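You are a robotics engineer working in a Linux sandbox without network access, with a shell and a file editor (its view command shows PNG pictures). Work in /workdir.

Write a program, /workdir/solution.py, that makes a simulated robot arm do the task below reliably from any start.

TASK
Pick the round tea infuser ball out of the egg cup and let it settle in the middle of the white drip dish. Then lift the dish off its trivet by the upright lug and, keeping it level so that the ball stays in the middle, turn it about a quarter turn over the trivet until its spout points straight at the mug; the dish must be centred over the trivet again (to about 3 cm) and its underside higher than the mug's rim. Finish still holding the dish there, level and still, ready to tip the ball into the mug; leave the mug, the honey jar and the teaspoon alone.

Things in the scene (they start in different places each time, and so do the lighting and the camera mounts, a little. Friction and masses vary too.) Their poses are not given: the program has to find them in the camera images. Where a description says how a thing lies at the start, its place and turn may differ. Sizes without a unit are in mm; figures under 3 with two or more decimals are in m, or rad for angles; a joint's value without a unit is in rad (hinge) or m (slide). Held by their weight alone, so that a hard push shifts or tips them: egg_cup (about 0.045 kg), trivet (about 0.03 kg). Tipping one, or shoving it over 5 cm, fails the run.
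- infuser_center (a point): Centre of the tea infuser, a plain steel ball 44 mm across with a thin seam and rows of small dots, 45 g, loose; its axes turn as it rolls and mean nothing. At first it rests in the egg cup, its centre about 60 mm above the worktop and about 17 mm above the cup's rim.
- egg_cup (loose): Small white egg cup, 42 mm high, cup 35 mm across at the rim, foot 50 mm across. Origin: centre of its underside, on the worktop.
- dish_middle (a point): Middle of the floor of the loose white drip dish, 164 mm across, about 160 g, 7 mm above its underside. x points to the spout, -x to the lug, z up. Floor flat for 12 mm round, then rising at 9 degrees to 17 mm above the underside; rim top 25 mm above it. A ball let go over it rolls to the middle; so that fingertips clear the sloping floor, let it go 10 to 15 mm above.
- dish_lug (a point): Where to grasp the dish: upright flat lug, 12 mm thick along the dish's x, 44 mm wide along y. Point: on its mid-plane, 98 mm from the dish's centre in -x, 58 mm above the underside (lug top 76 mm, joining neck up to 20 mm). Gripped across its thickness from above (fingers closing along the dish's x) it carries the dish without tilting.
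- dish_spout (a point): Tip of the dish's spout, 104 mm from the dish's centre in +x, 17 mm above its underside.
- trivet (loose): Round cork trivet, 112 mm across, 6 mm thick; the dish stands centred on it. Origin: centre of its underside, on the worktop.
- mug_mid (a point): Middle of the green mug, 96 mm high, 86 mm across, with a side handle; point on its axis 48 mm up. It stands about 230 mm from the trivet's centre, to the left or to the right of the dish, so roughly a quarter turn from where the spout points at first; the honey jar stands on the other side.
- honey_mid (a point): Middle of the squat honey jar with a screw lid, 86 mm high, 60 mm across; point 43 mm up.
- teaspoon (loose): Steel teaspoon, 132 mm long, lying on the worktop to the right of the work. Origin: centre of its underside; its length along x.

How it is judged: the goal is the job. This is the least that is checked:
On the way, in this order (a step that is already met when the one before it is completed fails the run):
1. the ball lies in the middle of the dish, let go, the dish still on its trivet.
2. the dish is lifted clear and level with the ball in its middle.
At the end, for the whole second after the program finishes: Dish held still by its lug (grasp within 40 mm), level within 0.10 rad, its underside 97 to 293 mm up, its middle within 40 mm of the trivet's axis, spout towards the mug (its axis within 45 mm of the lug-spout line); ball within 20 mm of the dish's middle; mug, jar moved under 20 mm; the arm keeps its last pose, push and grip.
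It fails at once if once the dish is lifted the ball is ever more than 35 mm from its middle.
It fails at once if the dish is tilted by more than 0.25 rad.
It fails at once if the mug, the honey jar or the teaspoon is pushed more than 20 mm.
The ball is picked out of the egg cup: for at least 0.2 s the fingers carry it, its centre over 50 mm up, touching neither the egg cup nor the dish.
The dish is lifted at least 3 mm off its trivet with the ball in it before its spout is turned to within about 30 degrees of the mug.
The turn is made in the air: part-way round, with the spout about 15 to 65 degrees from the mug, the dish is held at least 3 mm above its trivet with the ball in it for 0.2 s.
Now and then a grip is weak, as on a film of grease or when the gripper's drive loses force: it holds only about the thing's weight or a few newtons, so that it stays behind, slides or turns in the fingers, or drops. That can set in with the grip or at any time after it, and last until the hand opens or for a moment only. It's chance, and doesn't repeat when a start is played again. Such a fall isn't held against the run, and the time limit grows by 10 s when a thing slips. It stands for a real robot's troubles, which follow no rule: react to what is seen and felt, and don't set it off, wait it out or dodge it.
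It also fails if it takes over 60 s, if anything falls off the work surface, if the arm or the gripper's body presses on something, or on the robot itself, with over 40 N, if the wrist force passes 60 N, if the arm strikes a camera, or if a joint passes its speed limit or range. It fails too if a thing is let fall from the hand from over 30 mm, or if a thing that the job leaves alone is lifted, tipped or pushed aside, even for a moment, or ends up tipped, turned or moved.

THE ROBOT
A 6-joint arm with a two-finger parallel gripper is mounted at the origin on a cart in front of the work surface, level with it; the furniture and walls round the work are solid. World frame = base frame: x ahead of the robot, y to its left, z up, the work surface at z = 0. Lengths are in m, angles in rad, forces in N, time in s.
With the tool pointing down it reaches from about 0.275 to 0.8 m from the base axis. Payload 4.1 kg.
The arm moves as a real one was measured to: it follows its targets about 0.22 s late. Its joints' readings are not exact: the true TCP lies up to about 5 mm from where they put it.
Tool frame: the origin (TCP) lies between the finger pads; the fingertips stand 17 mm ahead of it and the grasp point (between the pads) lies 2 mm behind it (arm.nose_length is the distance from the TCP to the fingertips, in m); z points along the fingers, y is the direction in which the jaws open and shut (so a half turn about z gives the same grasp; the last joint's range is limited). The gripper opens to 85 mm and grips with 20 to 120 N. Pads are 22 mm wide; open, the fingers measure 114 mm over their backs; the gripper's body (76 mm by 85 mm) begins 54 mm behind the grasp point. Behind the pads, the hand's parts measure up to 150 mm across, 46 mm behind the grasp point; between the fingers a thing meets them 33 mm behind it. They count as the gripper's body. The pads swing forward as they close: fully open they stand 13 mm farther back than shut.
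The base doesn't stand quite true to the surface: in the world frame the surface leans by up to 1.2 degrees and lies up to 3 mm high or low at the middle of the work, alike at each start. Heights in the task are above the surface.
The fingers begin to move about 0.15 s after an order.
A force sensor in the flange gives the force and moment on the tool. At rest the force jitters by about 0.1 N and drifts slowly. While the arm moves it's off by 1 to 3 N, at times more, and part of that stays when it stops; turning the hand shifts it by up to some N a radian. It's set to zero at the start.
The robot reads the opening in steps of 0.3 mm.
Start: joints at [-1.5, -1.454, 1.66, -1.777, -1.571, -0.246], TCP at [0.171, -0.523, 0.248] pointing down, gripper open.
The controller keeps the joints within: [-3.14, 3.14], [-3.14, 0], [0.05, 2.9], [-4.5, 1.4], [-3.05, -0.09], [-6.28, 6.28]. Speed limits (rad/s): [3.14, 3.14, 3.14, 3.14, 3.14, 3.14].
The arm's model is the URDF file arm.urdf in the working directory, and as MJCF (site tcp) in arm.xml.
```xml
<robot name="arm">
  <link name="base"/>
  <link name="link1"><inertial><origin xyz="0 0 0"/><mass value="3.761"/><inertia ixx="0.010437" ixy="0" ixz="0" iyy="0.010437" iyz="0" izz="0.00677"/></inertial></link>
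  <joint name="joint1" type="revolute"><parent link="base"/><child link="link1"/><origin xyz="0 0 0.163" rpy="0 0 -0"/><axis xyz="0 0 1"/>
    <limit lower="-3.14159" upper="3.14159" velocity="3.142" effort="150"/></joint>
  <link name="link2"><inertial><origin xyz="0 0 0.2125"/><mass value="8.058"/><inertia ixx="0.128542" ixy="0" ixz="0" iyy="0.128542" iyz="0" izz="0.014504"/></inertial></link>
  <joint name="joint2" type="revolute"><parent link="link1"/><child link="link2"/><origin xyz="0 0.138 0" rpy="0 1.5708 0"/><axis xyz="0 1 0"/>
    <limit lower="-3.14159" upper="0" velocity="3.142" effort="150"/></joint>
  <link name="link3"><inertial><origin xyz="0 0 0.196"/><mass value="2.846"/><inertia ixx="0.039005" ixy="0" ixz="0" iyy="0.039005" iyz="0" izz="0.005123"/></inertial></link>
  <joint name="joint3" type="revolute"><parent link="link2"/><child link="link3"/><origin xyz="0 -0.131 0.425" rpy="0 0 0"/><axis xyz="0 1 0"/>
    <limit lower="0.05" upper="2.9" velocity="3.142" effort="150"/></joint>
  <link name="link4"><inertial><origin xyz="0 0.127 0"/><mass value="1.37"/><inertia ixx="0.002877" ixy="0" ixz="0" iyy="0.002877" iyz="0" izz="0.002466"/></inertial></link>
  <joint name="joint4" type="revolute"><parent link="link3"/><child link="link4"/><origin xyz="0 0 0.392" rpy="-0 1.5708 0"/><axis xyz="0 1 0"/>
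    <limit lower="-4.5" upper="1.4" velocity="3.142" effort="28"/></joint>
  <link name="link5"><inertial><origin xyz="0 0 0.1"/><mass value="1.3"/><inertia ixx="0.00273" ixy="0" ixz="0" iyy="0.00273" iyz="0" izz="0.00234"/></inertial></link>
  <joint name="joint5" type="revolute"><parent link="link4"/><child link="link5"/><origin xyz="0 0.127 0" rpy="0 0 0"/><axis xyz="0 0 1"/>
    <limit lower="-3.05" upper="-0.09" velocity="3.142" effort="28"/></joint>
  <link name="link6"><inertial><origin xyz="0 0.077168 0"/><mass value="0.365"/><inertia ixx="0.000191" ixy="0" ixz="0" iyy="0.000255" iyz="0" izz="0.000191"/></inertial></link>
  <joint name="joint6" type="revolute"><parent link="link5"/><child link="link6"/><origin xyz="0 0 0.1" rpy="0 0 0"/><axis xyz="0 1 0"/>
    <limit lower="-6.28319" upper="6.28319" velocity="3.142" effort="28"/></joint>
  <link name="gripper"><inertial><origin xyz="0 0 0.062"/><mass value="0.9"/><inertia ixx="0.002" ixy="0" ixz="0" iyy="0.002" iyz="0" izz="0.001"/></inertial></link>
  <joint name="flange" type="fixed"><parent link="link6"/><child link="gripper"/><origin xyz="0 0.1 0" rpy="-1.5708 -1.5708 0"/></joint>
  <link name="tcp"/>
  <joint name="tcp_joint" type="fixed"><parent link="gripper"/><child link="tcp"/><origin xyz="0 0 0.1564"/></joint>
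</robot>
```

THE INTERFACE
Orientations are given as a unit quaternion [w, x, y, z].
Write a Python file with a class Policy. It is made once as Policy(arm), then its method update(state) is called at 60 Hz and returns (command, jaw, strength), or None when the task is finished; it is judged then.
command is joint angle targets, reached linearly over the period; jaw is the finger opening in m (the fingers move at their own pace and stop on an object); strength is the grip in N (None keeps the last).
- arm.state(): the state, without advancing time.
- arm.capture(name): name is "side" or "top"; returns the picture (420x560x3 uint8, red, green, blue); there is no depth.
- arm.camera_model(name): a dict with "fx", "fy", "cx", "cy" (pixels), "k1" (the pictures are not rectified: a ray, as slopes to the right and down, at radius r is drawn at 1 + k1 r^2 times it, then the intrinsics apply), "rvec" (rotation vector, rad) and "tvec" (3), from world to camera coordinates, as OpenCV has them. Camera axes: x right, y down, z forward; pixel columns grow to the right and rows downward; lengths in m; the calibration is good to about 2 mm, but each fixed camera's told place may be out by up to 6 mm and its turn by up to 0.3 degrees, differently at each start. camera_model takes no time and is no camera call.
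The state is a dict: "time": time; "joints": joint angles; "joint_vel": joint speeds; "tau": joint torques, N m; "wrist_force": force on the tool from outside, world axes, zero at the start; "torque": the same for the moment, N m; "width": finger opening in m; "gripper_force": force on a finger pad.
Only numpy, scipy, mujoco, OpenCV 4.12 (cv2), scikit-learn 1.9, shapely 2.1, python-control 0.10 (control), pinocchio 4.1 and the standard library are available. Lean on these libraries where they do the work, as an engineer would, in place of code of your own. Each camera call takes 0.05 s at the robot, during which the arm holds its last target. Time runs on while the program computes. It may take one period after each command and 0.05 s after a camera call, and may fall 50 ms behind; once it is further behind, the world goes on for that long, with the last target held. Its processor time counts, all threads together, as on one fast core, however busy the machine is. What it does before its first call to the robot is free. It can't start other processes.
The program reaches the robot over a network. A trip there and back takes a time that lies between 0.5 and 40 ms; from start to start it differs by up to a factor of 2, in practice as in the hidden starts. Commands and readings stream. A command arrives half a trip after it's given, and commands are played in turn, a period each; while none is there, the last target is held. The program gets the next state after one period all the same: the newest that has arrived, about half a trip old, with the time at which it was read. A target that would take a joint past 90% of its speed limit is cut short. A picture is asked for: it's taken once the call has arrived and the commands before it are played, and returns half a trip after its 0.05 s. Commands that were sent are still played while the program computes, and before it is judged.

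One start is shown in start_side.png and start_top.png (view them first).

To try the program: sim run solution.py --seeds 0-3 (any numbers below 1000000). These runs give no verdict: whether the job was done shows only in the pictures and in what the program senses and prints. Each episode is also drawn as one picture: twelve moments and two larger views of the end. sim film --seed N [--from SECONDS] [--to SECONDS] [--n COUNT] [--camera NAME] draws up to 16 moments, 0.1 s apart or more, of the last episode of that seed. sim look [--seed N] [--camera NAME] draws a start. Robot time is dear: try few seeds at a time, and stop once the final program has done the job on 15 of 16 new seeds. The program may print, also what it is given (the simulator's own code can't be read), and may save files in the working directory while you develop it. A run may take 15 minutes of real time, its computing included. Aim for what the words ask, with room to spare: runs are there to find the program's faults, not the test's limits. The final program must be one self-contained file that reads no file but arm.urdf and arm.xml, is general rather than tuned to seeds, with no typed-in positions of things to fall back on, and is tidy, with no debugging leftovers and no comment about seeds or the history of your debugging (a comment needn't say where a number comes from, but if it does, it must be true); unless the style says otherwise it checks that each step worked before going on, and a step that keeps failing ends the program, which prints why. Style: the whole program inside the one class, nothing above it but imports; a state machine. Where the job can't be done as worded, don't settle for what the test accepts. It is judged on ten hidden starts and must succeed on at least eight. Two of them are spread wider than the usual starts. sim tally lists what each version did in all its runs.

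View /workdir/start_side.png

View /workdir/start_top.png

```bash
cd /workdir; ls -la; cat arm.xml; sim --help; sim run --help; sim look --help; sim film --help; nproc
```

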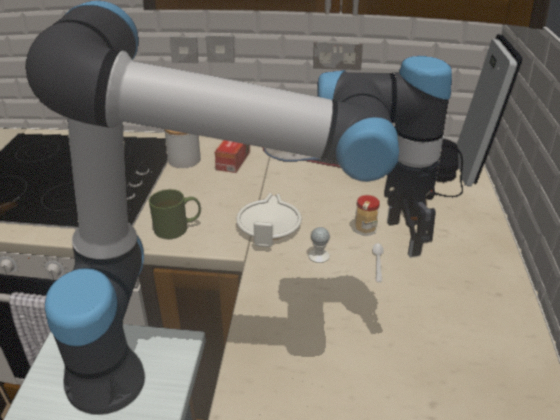

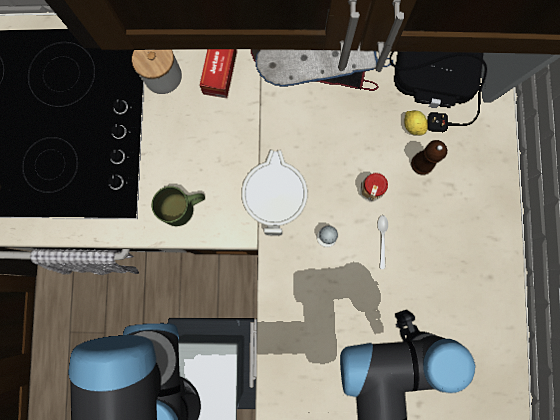

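```text
total 696
drwxr-xr-x  3 agent agent   4096 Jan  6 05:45 .
drwxr-xr-x 23 root  root    4096 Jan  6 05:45 ..
-rw-r--r--  1 agent agent   2853 Jan  1  1970 arm.urdf
-rw-r--r--  1 agent agent   1908 Jan  1  1970 arm.xml
drwxr-xr-x  2 agent agent   4096 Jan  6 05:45 pics
-rw-r--r--  1 agent agent 351270 Jan  1  1970 start_side.png
-rw-r--r--  1 agent agent 337744 Jan  1  1970 start_top.png
<mujoco model="arm">
  <compiler angle="radian" eulerseq="XYZ"/>
  <worldbody>
    <body name="link1" pos="0 0 0.163" euler="0 0 -0">
      <joint name="joint1" axis="0 0 1" range="-3.14159 3.14159" armature="2.92"/>
      <inertial pos="0 0 0" mass="3.761" fullinertia="0.010437 0.010437 0.00677 0 0 0"/>
      <body name="link2" pos="0 0.138 0" euler="0 1.5708 0">
        <joint name="joint2" axis="0 1 0" range="-3.14159 0" armature="2.92"/>
        <inertial pos="0 0 0.2125" mass="8.058" fullinertia="0.128542 0.128542 0.014504 0 0 0"/>
        <body name="link3" pos="0 -0.131 0.425" euler="0 0 0">
          <joint name="joint3" axis="0 1 0" range="0.05 2.9" armature="2.59"/>
          <inertial pos="0 0 0.196" mass="2.846" fullinertia="0.039005 0.039005 0.005123 0 0 0"/>
          <body name="link4" pos="0 0 0.392" euler="-0 1.5708 0">
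            <joint name="joint4" axis="0 1 0" range="-4.5 1.4" armature="0.302"/>
            <inertial pos="0 0.127 0" mass="1.37" fullinertia="0.002877 0.002877 0.002466 0 0 0"/>
            <body name="link5" pos="0 0.127 0" euler="0 0 0">
              <joint name="joint5" axis="0 0 1" range="-3.05 -0.09" armature="0.297"/>
              <inertial pos="0 0 0.1" mass="1.3" fullinertia="0.00273 0.00273 0.00234 0 0 0"/>
              <body name="link6" pos="0 0 0.1" euler="0 0 0">
                <joint name="joint6" axis="0 1 0" range="-6.28319 6.28319" armature="0.292"/>
                <inertial pos="0 0.077168 0" mass="0.365" fullinertia="0.000191 0.000255 0.000191 0 0 0"/>
                <body name="gripper" pos="0 0.1 0" euler="-1.5708 -1.5708 0">
                  <inertial pos="0 0 0.062" mass="0.9" diaginertia="0.002 0.002 0.001"/>
                  <site name="tcp" pos="0 0 0.1564"/>
                </body>
              </body>
            </body>
          </body>
        </body>
      </body>
    </body>
  </worldbody>
</mujoco>usage: sim [-h] {run,look,film,tally} ...

positional arguments:
  {run,look,film,tally}

options:
  -h, --help            show this help message and exit
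usage: sim run [-h] [--seeds SEEDS] [--film] program

positional arguments:
  program

options:
  -h, --help     show this help message and exit
  --seeds SEEDS
  --film
usage: sim look [-h] [--seed SEED] [--camera CAMERA]

options:
  -h, --help       show this help message and exit
  --seed SEED
  --camera CAMERA
usage: sim film [-h] [--seed SEED] [--from START] [--to STOP] [--n N]
                [--camera CAMERA]

options:
  -h, --help       show this help message and exit
  --seed SEED
  --from START
  --to STOP
  --n N
  --camera CAMERA
4
```

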